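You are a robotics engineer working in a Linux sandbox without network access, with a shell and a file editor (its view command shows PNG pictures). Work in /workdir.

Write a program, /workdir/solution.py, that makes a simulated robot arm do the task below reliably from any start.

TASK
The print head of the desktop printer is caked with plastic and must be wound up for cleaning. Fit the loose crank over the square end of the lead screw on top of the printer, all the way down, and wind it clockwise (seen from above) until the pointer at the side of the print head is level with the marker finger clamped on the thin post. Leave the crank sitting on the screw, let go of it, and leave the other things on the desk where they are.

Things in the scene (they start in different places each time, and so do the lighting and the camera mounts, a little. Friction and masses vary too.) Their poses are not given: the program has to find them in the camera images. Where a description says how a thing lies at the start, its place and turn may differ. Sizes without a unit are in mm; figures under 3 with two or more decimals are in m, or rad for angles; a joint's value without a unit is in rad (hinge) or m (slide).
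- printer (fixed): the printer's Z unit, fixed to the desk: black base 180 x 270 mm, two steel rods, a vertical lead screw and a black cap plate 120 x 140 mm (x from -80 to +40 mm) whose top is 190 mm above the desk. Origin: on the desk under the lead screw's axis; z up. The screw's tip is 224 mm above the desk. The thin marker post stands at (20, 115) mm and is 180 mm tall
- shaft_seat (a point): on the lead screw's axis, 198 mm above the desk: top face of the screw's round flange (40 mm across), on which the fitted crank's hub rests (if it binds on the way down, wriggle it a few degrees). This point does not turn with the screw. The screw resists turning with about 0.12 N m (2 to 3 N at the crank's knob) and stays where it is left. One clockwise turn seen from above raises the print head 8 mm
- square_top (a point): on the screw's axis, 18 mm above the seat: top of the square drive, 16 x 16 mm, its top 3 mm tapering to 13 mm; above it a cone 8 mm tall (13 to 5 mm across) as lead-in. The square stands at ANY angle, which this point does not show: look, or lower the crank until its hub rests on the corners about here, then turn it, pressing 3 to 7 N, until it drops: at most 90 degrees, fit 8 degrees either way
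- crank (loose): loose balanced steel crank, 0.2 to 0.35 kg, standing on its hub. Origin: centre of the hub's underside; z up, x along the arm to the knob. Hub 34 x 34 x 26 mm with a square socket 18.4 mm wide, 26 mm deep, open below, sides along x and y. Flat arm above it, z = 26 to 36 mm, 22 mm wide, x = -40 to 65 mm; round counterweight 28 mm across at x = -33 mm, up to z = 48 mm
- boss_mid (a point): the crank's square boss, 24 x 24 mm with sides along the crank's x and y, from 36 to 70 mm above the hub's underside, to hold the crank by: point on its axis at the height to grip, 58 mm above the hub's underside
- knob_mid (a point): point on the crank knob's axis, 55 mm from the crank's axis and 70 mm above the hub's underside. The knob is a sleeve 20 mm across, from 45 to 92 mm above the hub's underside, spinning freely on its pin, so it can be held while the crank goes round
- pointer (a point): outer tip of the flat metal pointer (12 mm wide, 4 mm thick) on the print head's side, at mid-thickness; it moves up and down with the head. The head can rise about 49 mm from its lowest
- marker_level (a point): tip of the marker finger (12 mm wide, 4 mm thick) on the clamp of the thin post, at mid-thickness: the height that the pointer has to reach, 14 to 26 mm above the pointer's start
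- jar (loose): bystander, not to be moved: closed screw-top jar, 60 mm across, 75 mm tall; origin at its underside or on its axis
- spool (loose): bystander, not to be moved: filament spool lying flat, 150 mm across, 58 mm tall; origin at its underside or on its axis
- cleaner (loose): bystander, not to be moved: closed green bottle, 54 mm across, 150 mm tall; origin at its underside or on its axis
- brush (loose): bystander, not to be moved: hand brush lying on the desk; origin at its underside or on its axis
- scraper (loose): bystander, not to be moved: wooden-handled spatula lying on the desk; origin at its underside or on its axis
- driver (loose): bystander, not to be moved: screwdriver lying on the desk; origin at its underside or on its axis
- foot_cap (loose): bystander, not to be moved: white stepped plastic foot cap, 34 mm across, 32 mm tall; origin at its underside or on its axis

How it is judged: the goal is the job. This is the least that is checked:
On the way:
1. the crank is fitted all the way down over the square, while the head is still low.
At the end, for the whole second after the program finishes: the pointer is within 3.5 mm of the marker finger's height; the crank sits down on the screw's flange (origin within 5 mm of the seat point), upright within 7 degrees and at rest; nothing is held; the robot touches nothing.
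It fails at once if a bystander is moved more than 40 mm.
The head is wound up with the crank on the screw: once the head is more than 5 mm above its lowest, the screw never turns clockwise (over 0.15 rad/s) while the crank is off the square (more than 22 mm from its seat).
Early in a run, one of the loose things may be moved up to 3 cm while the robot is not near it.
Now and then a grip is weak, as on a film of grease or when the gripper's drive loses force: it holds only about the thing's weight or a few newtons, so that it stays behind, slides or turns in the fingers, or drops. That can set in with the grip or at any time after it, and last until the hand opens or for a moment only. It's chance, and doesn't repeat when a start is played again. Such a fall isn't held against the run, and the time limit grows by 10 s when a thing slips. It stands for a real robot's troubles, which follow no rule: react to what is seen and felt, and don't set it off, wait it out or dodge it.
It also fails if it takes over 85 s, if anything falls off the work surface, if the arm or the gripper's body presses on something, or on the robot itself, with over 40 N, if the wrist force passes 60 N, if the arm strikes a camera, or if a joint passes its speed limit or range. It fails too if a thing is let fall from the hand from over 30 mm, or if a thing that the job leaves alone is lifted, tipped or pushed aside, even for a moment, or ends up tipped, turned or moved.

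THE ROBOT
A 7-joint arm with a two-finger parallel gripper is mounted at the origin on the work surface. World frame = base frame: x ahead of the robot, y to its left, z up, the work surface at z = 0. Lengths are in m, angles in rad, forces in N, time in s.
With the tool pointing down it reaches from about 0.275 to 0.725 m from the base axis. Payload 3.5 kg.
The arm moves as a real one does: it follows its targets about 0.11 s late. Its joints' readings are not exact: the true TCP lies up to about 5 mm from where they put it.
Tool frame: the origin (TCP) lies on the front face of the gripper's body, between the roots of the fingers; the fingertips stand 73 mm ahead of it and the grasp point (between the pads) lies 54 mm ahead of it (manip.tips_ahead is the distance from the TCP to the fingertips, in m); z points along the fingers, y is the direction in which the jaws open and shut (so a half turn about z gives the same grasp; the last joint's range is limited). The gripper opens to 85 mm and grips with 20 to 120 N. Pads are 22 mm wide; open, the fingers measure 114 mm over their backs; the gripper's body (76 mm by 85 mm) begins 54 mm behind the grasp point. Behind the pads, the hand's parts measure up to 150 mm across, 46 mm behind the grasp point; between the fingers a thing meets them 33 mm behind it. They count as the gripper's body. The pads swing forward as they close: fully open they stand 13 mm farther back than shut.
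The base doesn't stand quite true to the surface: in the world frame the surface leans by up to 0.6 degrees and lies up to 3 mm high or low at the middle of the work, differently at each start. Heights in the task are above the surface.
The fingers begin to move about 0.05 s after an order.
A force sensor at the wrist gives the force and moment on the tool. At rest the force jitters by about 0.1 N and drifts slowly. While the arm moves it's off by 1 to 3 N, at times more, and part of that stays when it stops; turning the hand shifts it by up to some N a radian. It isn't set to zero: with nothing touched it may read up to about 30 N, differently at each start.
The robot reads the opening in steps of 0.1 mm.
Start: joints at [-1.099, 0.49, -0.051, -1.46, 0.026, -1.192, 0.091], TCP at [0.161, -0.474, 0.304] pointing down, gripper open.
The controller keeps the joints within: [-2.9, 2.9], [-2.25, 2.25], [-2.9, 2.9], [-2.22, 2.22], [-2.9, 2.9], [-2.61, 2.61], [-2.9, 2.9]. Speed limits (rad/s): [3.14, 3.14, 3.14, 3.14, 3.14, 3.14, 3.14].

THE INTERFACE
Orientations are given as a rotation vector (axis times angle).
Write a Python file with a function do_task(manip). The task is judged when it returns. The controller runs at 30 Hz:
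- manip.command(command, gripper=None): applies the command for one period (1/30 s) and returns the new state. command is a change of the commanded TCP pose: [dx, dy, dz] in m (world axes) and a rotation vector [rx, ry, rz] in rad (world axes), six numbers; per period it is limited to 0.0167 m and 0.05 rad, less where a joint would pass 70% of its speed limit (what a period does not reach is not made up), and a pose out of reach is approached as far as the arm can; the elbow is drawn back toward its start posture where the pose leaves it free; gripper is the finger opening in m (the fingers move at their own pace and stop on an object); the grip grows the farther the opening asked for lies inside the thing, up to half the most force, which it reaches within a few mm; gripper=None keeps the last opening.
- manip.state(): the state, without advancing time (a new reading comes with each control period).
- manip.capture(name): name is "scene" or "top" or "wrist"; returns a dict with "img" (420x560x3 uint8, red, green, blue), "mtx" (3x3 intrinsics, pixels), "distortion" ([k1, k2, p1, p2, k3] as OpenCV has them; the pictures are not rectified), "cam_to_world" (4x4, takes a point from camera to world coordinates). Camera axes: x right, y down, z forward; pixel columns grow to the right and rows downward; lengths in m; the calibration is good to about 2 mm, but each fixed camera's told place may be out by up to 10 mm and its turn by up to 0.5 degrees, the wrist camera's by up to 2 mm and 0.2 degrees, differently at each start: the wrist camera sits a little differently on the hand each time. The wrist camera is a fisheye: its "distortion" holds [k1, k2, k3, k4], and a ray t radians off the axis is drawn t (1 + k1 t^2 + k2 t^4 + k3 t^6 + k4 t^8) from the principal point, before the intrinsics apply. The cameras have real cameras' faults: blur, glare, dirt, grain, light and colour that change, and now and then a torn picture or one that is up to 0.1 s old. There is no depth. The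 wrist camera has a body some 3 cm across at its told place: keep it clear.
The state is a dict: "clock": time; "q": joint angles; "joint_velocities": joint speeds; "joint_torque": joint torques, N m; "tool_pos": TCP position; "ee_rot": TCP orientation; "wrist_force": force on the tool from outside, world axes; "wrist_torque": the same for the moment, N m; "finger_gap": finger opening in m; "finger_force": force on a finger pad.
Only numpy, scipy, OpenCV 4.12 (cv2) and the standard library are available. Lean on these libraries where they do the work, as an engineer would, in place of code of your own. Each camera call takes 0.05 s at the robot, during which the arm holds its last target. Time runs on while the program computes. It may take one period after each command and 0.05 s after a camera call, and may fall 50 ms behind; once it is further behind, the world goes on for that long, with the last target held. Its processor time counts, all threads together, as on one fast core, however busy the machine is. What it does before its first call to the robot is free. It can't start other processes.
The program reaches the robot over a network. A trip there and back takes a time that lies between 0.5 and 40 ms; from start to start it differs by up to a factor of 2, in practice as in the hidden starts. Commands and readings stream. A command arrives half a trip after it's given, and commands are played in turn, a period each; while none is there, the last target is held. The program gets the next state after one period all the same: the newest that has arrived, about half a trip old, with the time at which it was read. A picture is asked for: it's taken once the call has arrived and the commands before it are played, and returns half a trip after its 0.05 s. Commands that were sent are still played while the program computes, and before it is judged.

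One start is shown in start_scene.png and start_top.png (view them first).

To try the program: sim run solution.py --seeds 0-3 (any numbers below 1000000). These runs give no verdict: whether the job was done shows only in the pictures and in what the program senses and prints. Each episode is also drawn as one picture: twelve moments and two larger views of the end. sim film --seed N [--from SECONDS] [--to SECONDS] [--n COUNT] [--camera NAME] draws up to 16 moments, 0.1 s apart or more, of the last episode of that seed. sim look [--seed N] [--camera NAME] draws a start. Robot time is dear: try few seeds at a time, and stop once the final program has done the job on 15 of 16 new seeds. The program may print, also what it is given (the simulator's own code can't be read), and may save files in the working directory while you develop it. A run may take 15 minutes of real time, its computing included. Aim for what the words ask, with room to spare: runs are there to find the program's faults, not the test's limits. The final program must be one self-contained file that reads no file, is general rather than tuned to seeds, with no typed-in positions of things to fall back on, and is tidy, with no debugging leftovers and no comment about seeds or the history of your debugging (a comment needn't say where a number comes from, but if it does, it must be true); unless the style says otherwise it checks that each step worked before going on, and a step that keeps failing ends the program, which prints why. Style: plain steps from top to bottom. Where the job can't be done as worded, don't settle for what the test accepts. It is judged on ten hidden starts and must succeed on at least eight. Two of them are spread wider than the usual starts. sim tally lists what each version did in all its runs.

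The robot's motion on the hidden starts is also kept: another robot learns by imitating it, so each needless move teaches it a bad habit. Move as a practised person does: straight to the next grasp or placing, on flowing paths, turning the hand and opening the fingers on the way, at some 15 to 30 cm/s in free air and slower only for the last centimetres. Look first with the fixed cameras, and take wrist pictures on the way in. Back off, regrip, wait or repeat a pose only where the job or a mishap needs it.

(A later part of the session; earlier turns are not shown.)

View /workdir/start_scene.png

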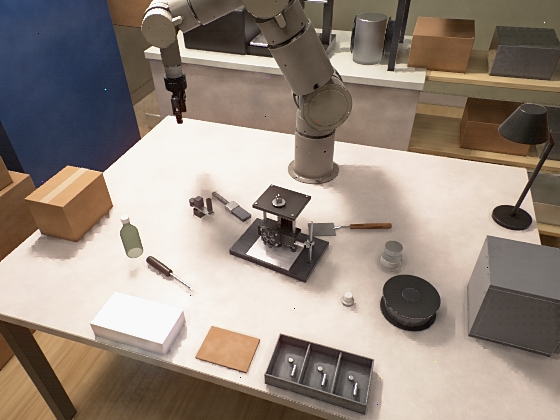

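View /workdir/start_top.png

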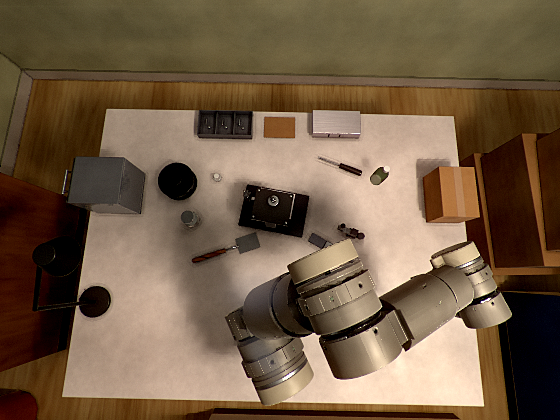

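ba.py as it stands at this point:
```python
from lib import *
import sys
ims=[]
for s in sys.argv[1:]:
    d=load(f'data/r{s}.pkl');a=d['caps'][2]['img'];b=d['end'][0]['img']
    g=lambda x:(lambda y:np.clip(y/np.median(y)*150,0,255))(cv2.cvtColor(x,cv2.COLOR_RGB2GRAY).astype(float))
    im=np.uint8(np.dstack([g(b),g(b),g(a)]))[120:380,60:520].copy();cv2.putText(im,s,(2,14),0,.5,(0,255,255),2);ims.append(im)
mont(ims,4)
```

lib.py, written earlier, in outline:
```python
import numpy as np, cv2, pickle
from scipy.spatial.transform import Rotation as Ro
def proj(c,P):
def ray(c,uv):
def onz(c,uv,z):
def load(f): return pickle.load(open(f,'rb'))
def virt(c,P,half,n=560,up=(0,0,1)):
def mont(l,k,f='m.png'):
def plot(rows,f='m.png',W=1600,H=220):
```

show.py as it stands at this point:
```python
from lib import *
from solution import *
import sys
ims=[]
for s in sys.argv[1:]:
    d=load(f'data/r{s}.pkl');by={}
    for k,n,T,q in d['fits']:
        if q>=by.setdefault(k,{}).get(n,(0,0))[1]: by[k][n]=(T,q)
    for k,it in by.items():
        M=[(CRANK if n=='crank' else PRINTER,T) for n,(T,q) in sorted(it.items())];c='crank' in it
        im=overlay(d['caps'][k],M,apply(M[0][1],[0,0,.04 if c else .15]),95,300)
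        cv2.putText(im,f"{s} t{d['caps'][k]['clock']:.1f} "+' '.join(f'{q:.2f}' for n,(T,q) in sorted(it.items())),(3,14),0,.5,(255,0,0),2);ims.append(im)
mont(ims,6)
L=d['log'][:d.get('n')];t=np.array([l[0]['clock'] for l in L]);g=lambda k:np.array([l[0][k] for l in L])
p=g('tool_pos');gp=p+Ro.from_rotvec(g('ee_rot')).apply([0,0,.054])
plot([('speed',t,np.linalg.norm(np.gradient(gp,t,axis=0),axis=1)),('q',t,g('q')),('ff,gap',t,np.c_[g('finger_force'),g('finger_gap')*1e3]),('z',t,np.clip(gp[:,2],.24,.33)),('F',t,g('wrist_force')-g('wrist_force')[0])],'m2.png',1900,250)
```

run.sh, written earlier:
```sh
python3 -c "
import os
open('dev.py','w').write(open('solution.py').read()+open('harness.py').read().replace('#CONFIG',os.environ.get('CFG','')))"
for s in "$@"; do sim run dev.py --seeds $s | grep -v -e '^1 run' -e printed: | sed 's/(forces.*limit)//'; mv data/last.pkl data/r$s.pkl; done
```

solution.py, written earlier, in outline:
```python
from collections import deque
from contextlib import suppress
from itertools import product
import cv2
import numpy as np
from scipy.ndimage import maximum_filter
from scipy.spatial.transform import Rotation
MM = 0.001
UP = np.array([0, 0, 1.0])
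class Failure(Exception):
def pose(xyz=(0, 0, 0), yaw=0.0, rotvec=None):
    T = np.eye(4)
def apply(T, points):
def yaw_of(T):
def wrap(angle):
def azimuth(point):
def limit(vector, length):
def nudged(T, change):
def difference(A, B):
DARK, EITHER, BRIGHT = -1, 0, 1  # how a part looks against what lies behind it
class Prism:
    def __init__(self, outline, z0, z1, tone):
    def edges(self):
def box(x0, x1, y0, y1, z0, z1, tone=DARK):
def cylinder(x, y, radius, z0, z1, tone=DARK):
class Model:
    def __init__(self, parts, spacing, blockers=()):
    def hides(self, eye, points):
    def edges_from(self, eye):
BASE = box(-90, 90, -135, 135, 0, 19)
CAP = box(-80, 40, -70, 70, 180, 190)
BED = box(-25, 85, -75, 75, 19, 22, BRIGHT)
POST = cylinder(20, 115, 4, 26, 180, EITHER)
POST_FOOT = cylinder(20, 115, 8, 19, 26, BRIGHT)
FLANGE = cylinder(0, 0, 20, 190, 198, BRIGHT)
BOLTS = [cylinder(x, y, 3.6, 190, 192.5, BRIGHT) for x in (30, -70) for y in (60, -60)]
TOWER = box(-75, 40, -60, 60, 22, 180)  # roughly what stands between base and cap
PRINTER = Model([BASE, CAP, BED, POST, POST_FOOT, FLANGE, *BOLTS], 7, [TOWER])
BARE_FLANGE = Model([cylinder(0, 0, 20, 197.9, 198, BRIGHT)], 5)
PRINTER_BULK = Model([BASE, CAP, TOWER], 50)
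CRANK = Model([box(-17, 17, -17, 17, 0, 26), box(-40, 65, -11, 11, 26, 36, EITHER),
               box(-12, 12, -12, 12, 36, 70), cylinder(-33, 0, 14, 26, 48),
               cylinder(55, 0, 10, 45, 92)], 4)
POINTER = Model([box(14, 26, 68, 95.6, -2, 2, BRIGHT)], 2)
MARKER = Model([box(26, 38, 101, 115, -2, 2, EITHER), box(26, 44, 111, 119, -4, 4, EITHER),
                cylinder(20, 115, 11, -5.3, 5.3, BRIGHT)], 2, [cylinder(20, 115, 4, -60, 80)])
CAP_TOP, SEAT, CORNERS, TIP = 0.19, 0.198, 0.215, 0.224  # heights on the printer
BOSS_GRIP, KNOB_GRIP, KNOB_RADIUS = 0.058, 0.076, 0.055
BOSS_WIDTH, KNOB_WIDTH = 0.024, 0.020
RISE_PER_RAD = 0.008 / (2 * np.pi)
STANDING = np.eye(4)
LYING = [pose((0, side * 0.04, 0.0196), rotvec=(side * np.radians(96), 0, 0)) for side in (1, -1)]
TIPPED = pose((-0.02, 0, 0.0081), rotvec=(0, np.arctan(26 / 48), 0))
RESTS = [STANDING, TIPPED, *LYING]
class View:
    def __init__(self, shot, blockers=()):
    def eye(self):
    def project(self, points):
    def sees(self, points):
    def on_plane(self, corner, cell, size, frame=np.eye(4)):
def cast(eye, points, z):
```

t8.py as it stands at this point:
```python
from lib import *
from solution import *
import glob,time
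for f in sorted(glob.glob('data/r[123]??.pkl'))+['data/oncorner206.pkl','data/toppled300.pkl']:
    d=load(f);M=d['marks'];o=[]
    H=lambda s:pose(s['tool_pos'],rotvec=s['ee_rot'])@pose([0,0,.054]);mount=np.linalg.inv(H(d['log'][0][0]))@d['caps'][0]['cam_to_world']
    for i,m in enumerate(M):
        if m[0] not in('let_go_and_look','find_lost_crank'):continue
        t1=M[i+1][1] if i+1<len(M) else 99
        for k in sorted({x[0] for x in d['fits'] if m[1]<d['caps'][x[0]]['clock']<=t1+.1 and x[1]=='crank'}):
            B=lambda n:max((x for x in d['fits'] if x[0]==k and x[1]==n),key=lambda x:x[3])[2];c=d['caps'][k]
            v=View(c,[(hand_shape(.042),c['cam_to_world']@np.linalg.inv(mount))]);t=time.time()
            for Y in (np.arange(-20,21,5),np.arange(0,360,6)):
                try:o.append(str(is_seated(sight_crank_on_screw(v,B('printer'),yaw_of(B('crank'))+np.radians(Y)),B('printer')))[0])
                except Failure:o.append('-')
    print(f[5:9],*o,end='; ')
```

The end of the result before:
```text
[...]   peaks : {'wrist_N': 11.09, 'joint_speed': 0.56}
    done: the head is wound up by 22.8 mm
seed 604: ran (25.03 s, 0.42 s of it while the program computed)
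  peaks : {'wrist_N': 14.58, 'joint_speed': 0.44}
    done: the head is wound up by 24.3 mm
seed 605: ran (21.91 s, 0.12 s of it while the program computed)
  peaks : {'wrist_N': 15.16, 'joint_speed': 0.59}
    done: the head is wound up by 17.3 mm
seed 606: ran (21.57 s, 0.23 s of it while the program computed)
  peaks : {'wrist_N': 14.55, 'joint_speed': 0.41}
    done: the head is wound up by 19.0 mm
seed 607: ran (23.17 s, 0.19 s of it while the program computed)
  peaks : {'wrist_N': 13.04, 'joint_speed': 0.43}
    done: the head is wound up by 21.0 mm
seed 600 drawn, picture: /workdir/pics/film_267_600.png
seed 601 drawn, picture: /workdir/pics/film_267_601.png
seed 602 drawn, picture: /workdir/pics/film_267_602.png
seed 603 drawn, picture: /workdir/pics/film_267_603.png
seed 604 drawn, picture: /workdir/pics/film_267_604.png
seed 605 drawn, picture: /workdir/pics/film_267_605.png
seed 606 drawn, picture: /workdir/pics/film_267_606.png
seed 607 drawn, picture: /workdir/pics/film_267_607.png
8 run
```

```bash
cd /workdir && bash run.sh 608 609 610 611 612 613 614 615 | grep -v -e drawn -e 'printer \[' -e shares; python3 ba.py 608 609 610 611 612 613 614 615
python3 - <<'E'
from lib import *
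ims=[]
for s in range(600,608):
    im=cv2.imread(f'pics/film_267_{s}.png');g=lambda x:(lambda y:np.clip(y/np.median(y)*150,0,255))(cv2.cvtColor(x,cv2.COLOR_BGR2GRAY).astype(float))
    a,b=g(im[:225,:300]),g(im[450:675,900:1200])
    top=cv2.resize(np.uint8(np.dstack([b,b,a]))[65:205,30:280],(460,260),interpolation=cv2.INTER_CUBIC);cv2.putText(top,str(s),(2,14),0,.5,(0,255,255),2)
    ims.append(np.vstack([top,cv2.resize(im[760:960,180:420],(460,383),interpolation=cv2.INTER_CUBIC)]))
mont(ims,4,'m3.png')
E
```

View /workdir/m.png

View /workdir/m3.png

```text
seed 608: ran (24.65 s, 0.54 s of it while the program computed)
  peaks : {'wrist_N': 10.5, 'joint_speed': 0.53}
    done: the head is wound up by 13.5 mm
    survey@0.0 fit_crank@0.0 pick_from@0.0 carry_to_@5.3 work_onto@8.3 let_go_an@10.5 wind_up@11.2 let_go_an@18.1 end@18.7
    CLOSE-UP pointer 93.5 marker 95.0 error -1.5
seed 609: ran (26.49 s, 0.56 s of it while the program computed)
  peaks : {'wrist_N': 11.18, 'joint_speed': 0.58}
    done: the head is wound up by 21.8 mm
    survey@0.0 fit_crank@0.0 pick_from@0.0 carry_to_@3.8 work_onto@6.9 let_go_an@9.7 wind_up@10.3 let_go_an@19.9 end@20.5
    CLOSE-UP pointer 100.3 marker 99.5 error +0.8
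seed 610: ran (27.5 s, 0.56 s of it while the program computed)
  peaks : {'wrist_N': 12.49, 'joint_speed': 0.46}
    done: the head is wound up by 14.5 mm
    survey@0.0 fit_crank@0.0 pick_from@0.0 carry_to_@5.3 work_onto@8.4 let_go_an@12.2 wind_up@12.8 let_go_an@20.9 end@21.5
    CLOSE-UP pointer 94.3 marker 95.5 error -1.2
seed 611: ran (26.66 s, 0.49 s of it while the program computed)
  peaks : {'wrist_N': 13.82, 'joint_speed': 0.43}
    done: the head is wound up by 15.5 mm
    survey@0.0 fit_crank@0.0 pick_from@0.0 carry_to_@3.8 work_onto@7.0 let_go_an@11.1 wind_up@11.7 let_go_an@20.0 end@20.6
    CLOSE-UP pointer 94.8 marker 94.8 error +0.0
seed 612: ran (49.37 s, 2.03 s of it while the program computed)
  peaks : {'wrist_N': 19.27, 'joint_speed': 0.55}
    the crank is not down on the flange
    the crank is not seen on top of the printer; looking again
    the hub rests on the screw's tip
    the crank does not go down over the square
    the hub rests on the screw's tip
    the hub rests on the screw's tip
    the hub rests on the screw's tip
    stopped: fitting the crank keeps failing
    survey@0.0 fit_crank@0.0 pick_from@0.0 carry_to_@4.8 work_onto@8.1 let_go_an@10.9 pick_from@11.5 carry_to_@14.1 work_onto@15.7 carry_to_@20.1 work_onto@21.3 carry_to_@35.3 work_onto@36.5 carry_to_@39.1 work_onto@40.3 carry_to_@43.9 work_onto@45.2 end@48.0
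seed 613: ran (26.48 s, 0.68 s of it while the program computed)
  peaks : {'wrist_N': 14.87, 'joint_speed': 0.49}
    done: the head is wound up by 24.5 mm
    survey@0.0 fit_crank@0.0 pick_from@0.0 carry_to_@3.6 work_onto@6.6 let_go_an@8.8 wind_up@9.5 let_go_an@19.9 end@20.5
    CLOSE-UP pointer 104.8 marker 104.0 error +0.8
seed 614: ran (30.27 s, 0.94 s of it while the program computed)
  peaks : {'wrist_N': 12.33, 'joint_speed': 0.42}
    done: the head is wound up by 21.3 mm
    survey@0.0 fit_crank@0.0 pick_from@0.0 carry_to_@5.9 work_onto@9.3 let_go_an@13.3 wind_up@13.9 let_go_an@23.8 end@24.4
    CLOSE-UP pointer 100.8 marker 100.8 error +0.0
seed 615: ran (25.87 s, 0.6 s of it while the program computed)
  peaks : {'wrist_N': 12.52, 'joint_speed': 0.48}
    done: the head is wound up by 18.3 mm
    survey@0.0 fit_crank@0.0 pick_from@0.0 carry_to_@3.4 work_onto@7.0 let_go_an@10.0 wind_up@10.6 let_go_an@19.3 end@19.9
    CLOSE-UP pointer 97.5 marker 97.5 error +0.0
```

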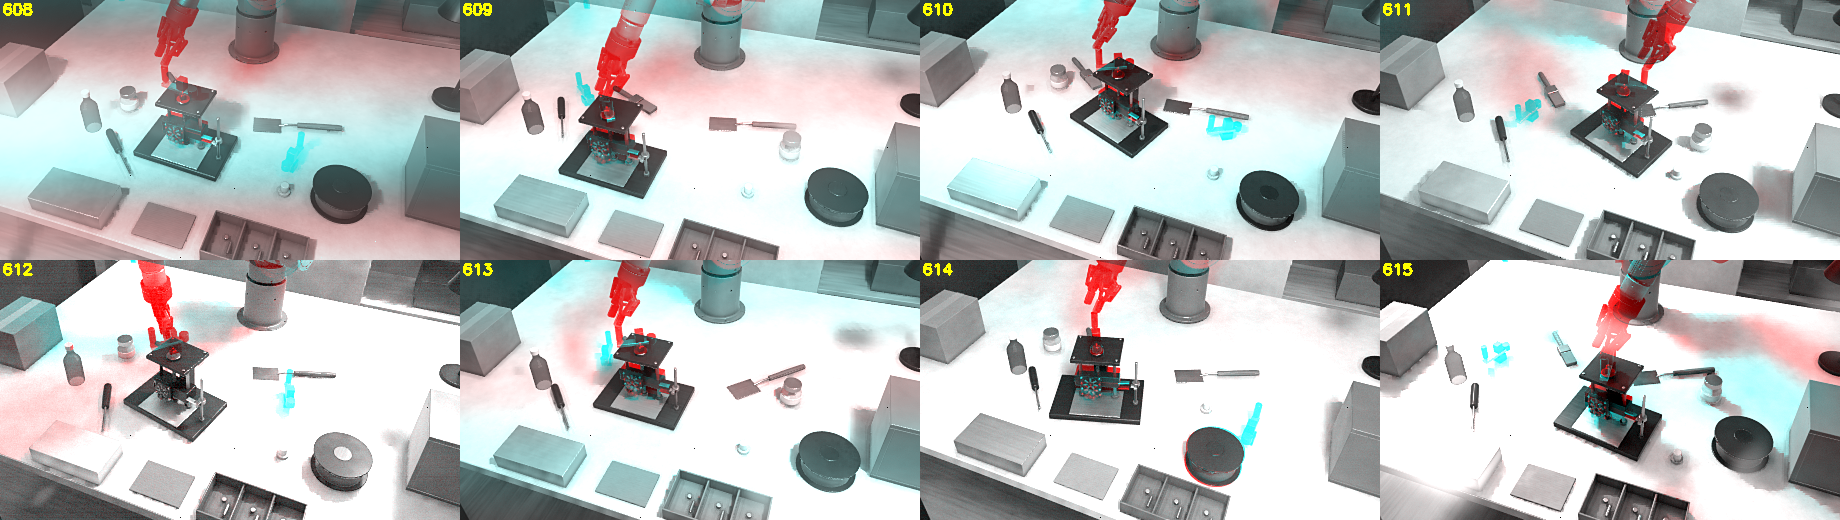

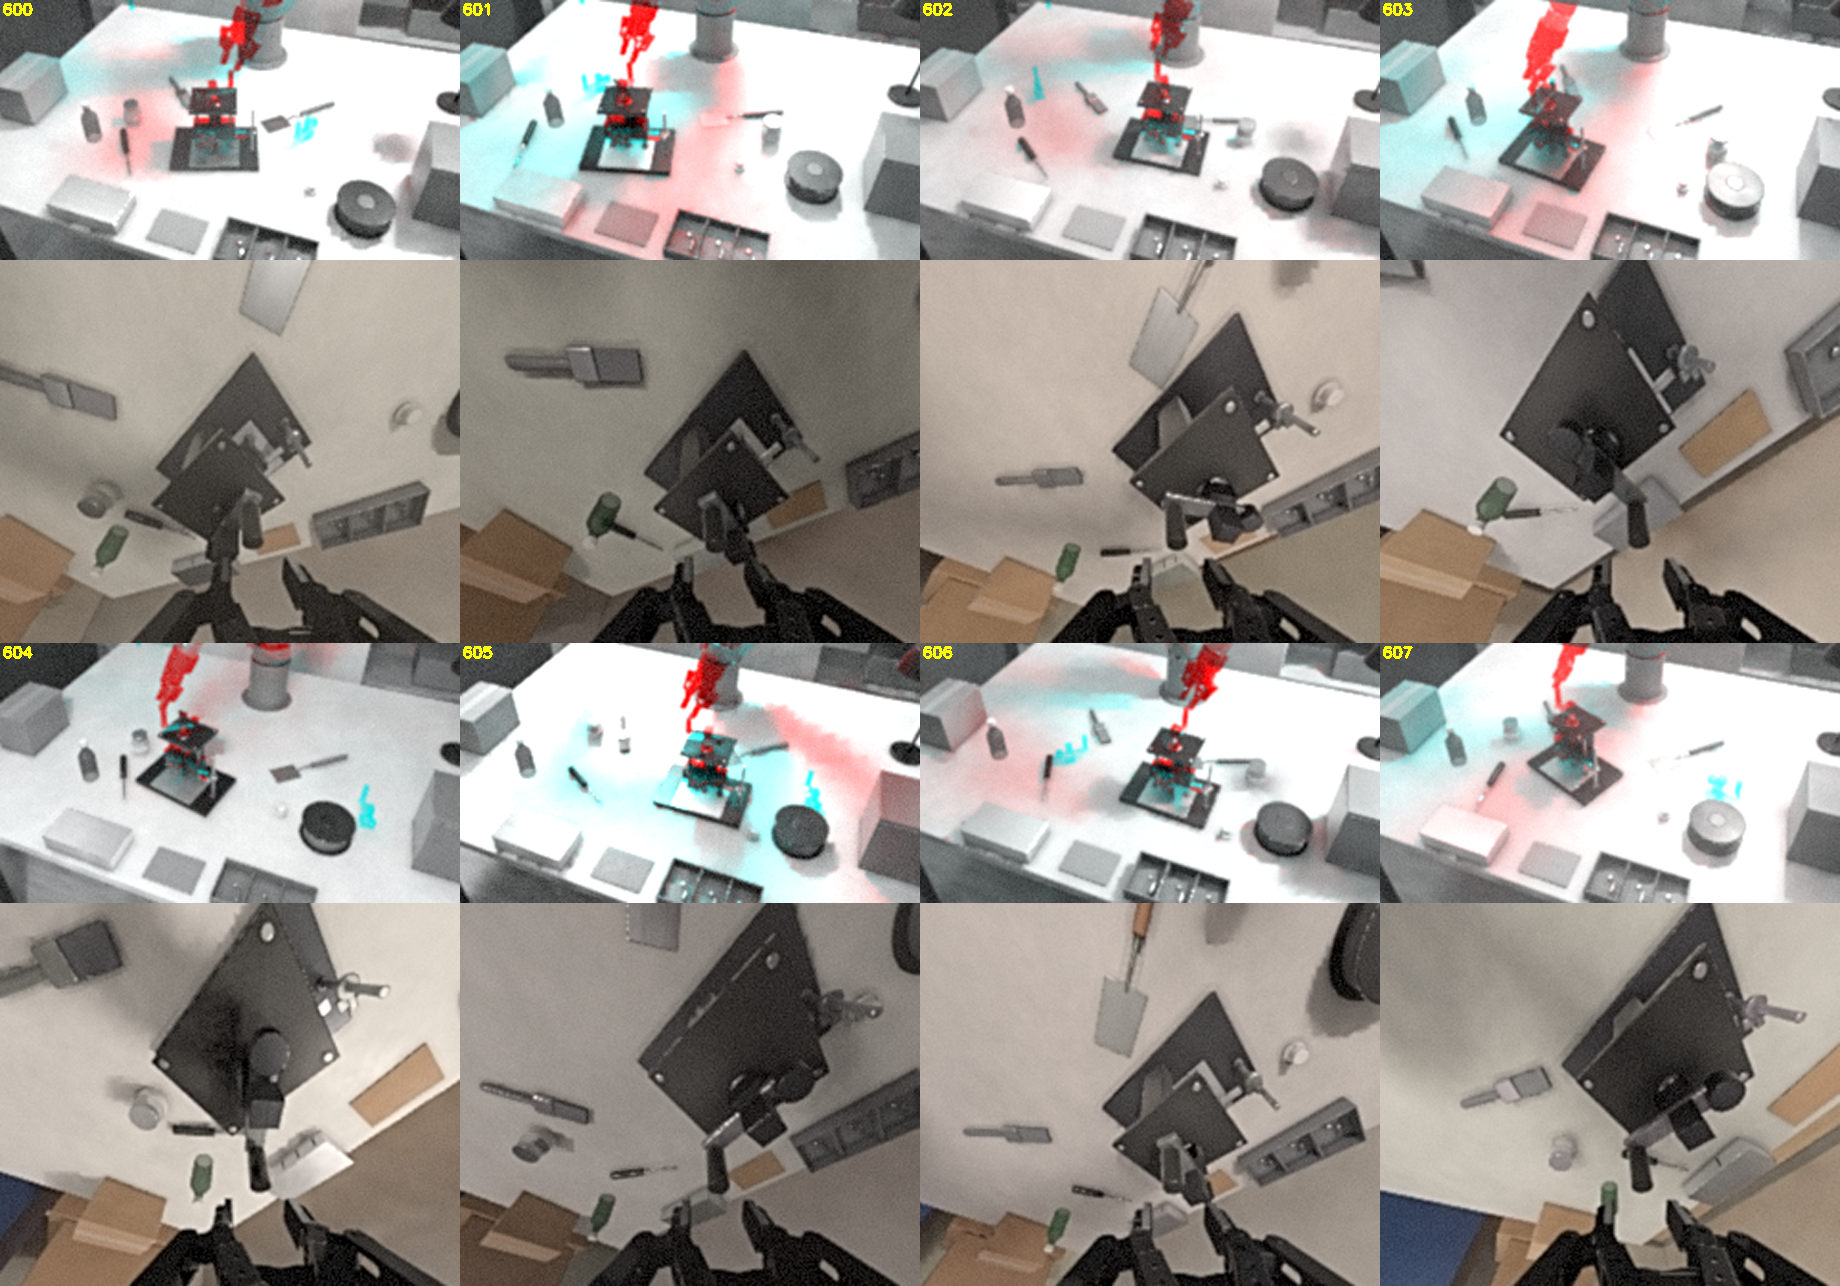

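```bash
cd /workdir && sim film --seed 614 --from 0 --to 7.5 --n 16 --camera scene | tail -1 | awk '{print $2}' > p.txt; python3 - <<'E'
from lib import *
from solution import *
im=cv2.imread(open('p.txt').read().strip());T=[im[225*(k//4):225*(k//4+1),300*(k%4):300*(k%4+1)] for k in range(16)]
o=[]
for k,t in enumerate(T):
    g=cv2.cvtColor(t,cv2.COLOR_BGR2GRAY);c=g[145:195,195:255];m=(c<np.median(c)*.45).astype(np.uint8);m=cv2.morphologyEx(m,cv2.MORPH_OPEN,np.ones((9,9)));M=cv2.moments(m)
    print(round(k*.5,1),round(M['m10']/max(M['m00'],1),1),round(M['m01']/max(M['m00'],1),1),end=' | ');o.append(cv2.resize(t[90:200,180:280],None,fx=2.3,fy=2.3,interpolation=cv2.INTER_CUBIC))
mont(o,8,'m3.png')
d=load('data/r614.pkl');L=d['log'];print()
print([(round(l[0]['clock'],1),np.round(np.array(l[0]['wrist_force'])-L[130][0]['wrist_force'],1).tolist()) for l in L[130:200:5]])
E
python3 show.py 612
```

View /workdir/m3.png

View /workdir/m.png

View /workdir/m2.png

```text
0.0 4.6 21.7 | 0.5 4.6 21.7 | 1.0 4.6 21.7 | 1.5 4.6 21.7 | 2.0 4.5 21.7 | 2.5 4.5 21.7 | 3.0 4.5 21.7 | 3.5 4.7 21.4 | 4.0 4.7 21.4 | 4.5 4.7 21.4 | 5.0 4.7 21.4 | 5.5 4.7 21.3 | 6.0 4.7 20.9 | 6.5 4.1 22.8 | 7.0 4.1 22.8 | 7.5 4.1 22.8 | 
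[(5.3, [0.0, 0.0, 0.0]), (5.5, [0.3, 0.5, 0.1]), (5.6, [0.3, 0.4, -0.8]), (5.8, [1.6, 3.9, -0.0]), (6.0, [0.3, 0.7, 6.7]), (6.1, [1.0, 0.6, -4.6]), (6.3, [-1.2, 1.4, -3.9]), (6.5, [0.7, -0.1, -2.6]), (6.6, [0.9, 1.1, -3.7]), (6.8, [-0.7, 0.2, -2.9]), (7.0, [0.8, -0.6, -3.1]), (7.1, [0.0, 1.4, -2.5]), (7.3, [1.2, 1.7, -2.2]), (7.5, [0.4, 1.4, -3.4])]
```

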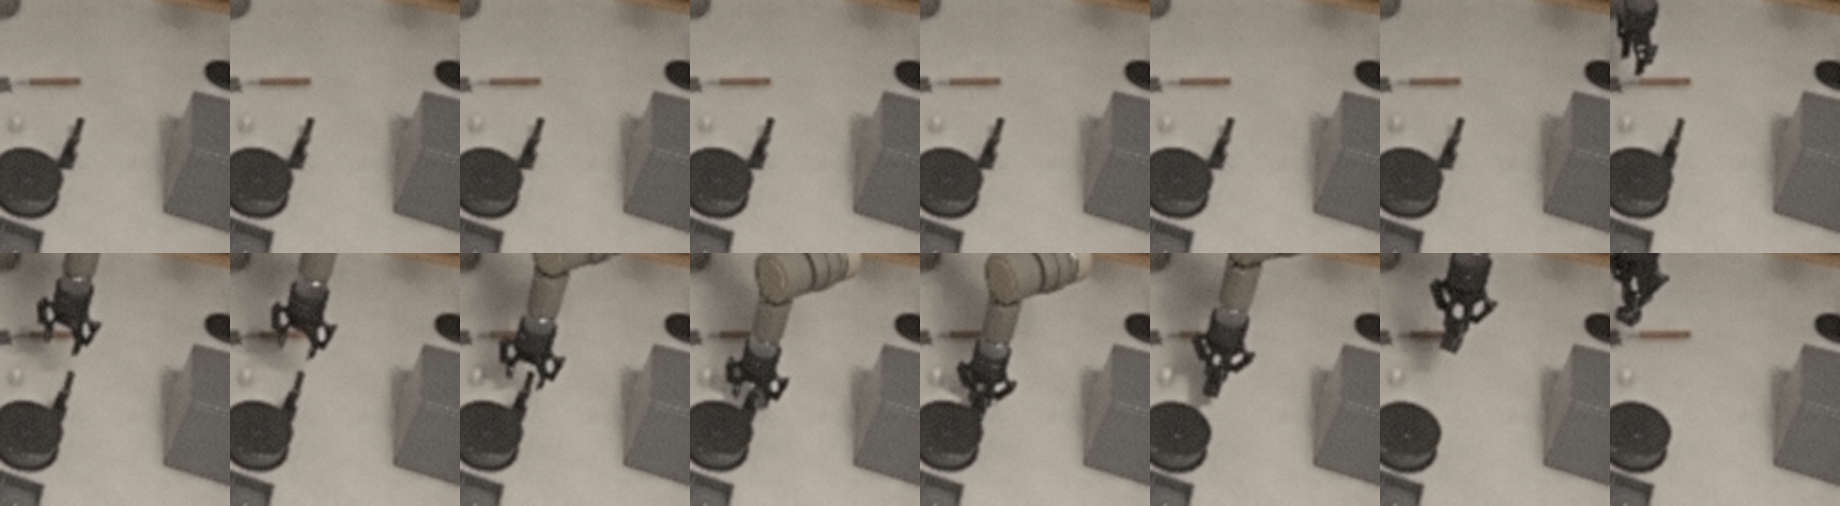

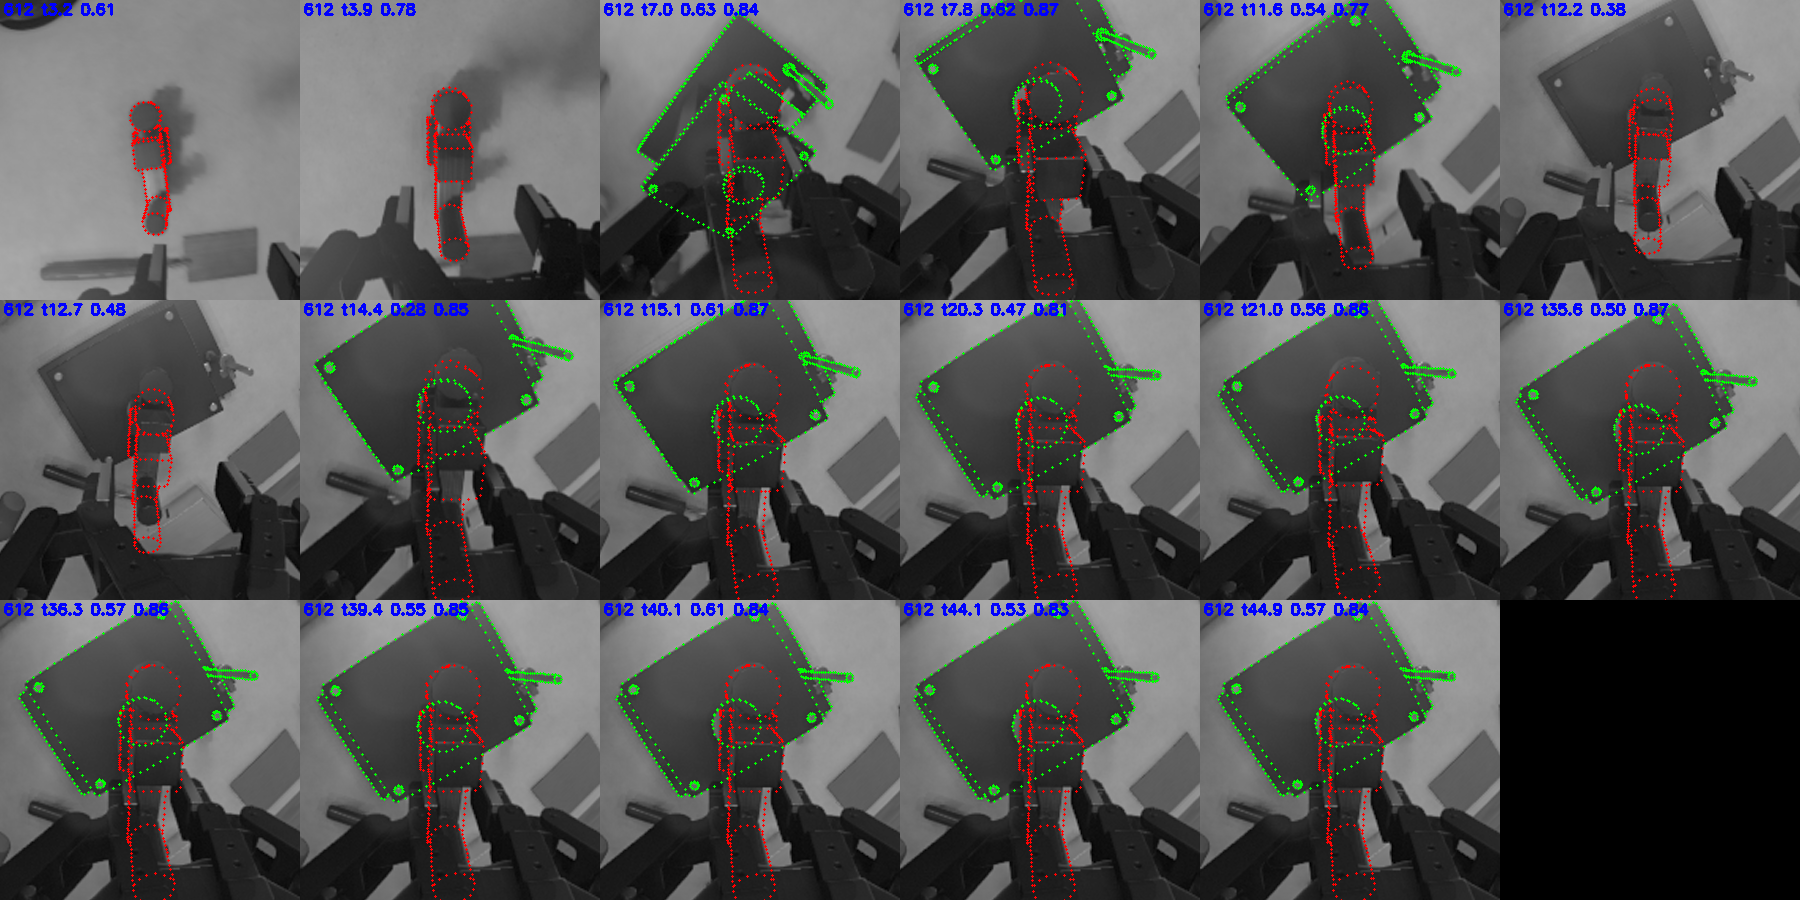

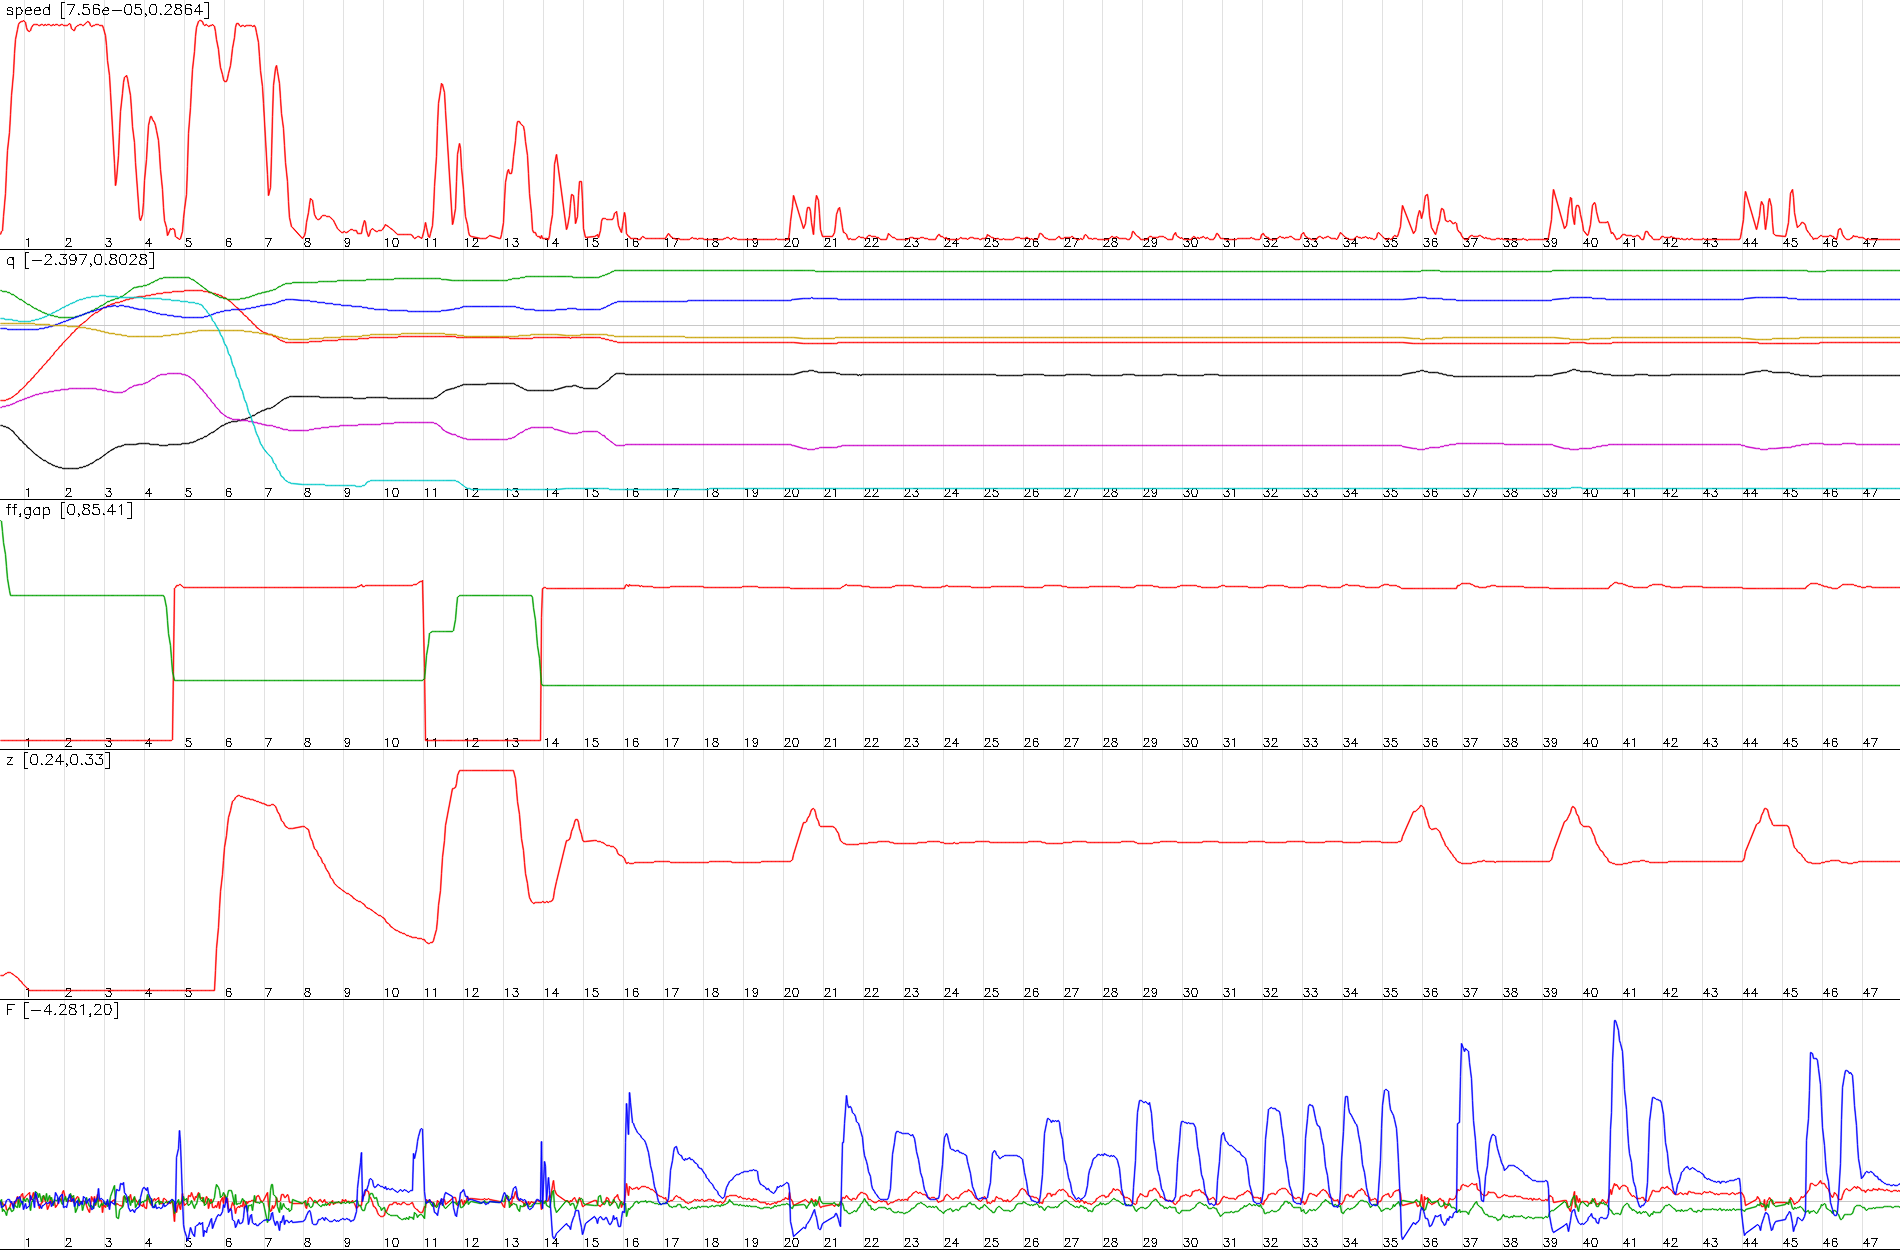

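```bash
cd /workdir && python3 - <<'E'
from lib import *
from solution import *
d=load('data/r614.pkl');ims=[]
ks=sorted({x[0] for x in d['fits']})[:2]
for k in ks:
    T=max((x for x in d['fits'] if x[0]==k),key=lambda x:x[3])[2];ims.append(overlay(d['caps'][k],[(CRANK,T)],apply(T,[0,0,.04]),100,600));print(T[:3,3],yaw_of(T))
mont(ims,2)
H=lambda s:pose(s['tool_pos'],rotvec=s['ee_rot'])@pose([0,0,.054]);L=d['log']
for l in L[134:166]:
    s=l[0];h=H(s);print(round(s['clock'],2),np.round(h[:3,3]*1e3),round(s['finger_gap']*1e3),np.round(h[:3,:3].T@(np.array(s['wrist_force'])-L[130][0]['wrist_force']),1))
print(np.round(h[:3,:3],2))
E
sed -i "s/glob.glob('data\/r\[123\]??.pkl'))/glob.glob('data\/r[1-6]??.pkl'))/; s/for lean in (0.07,0.12)/for lean in (0.12,)/; s/,(3,2));s0/,(4,2));s0/" t7.py; python3 t7.py 2>&1 | awk -F' r' '{split($2,a," "); if (a[1]>0.93) print}'
```

View /workdir/m.png

```text
[ 0.5967  0.349  -0.0017] 3.003251771070152
[ 0.5958  0.3493 -0.0007] 3.008411894702565
5.42 [595. 347.  77.] 56 [ 0.  -0.   0.4]
5.46 [595. 347.  72.] 56 [-0.2  0.6 -0.1]
5.49 [594. 347.  69.] 56 [-0.3  0.7  0.7]
5.53 [594. 346.  66.] 56 [-0.3  0.6  0.8]
5.56 [594. 346.  64.] 56 [-0.4  0.4  0.9]
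5.59 [593. 346.  63.] 55 [-0.1  0.3  0.6]
5.62 [593. 346.  63.] 51 [-0.2  0.5  0.8]
5.66 [593. 346.  63.] 47 [-0.3  0.4  0.5]
5.69 [594. 347.  64.] 42 [-0.5  0.6  0. ]
5.72 [595. 347.  64.] 37 [-0.7  0.9 -0.3]
5.76 [595. 347.  65.] 32 [-0.7  0.7 -0.7]
5.79 [595. 347.  65.] 26 [-1.  4.  0.]
5.83 [596. 347.  65.] 23 [-0.1 -0.6  1.3]
5.86 [596. 347.  65.] 23 [-0.2  0.5  1.5]
5.89 [596. 347.  65.] 23 [ 0.5 -0.2 -4.2]
5.92 [596. 347.  65.] 23 [-0.1  0.6 -4.2]
5.96 [596. 347.  65.] 23 [-0.1  0.7 -6.7]
5.99 [596. 347.  65.] 23 [-0.3  0.7 -5.8]
6.03 [596. 347.  65.] 23 [-0.9  1.  -3. ]
6.06 [595. 347.  65.] 23 [-0.9  0.7  0.8]
6.09 [595. 347.  65.] 23 [-1.1  0.5  3.3]
6.12 [594. 347.  66.] 23 [-1.   0.8  4.6]
6.16 [593. 347.  67.] 23 [-0.4  0.3  5.6]
6.19 [592. 347.  70.] 23 [-0.  1.  6.]
6.22 [592. 347.  75.] 23 [-0.7  0.   8. ]
6.26 [592. 347.  82.] 23 [-0.   0.7  8.1]
6.29 [593. 347.  89.] 23 [1.3 1.3 3.9]
6.33 [593. 347.  98.] 23 [1.7 1.1 4.1]
6.36 [594. 347. 107.] 23 [-0.6  0.6  2.9]
6.39 [595. 346. 116.] 23 [-0.7  0.4  2.4]
6.42 [595. 346. 126.] 23 [-1.1  0.9  2.7]
6.46 [596. 346. 135.] 23 [-0.7 -0.   2.6]
[[-0.99  0.14 -0.01]
 [ 0.14  0.99 -0.  ]
 [ 0.01 -0.   -1.  ]]
r306 | 8 | seat 0.32 | 0.25 r0.96 tilt 0.12 | bare 0.25
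r506 | 7 | seat 0.77 | 0.79 r0.97 tilt 0.02 | bare 0.72
r610 | 7 | seat 0.56 | 0.21 r0.94 tilt 0.13 | bare 0.28
r611 | 7 | seat 0.59 | 0.51 r0.97 tilt 0.01 | bare 0.46
r612 | 7 | seat 0.55 | 0.28 r1.08 tilt 0.17 | bare 0.36
onco | 7 | seat 0.40 | 0.54 r1.06 tilt 0.17 | bare 0.50
topp | 7 | seat 0.14 | 0.17 r1.03 tilt 0.02 | bare 0.67
topp | 8 | seat 0.20 | 0.18 r1.06 tilt 0.14 | bare 0.75
topp | 9 | seat 0.21 | 0.23 r1.05 tilt 0.13 | bare 0.72
```

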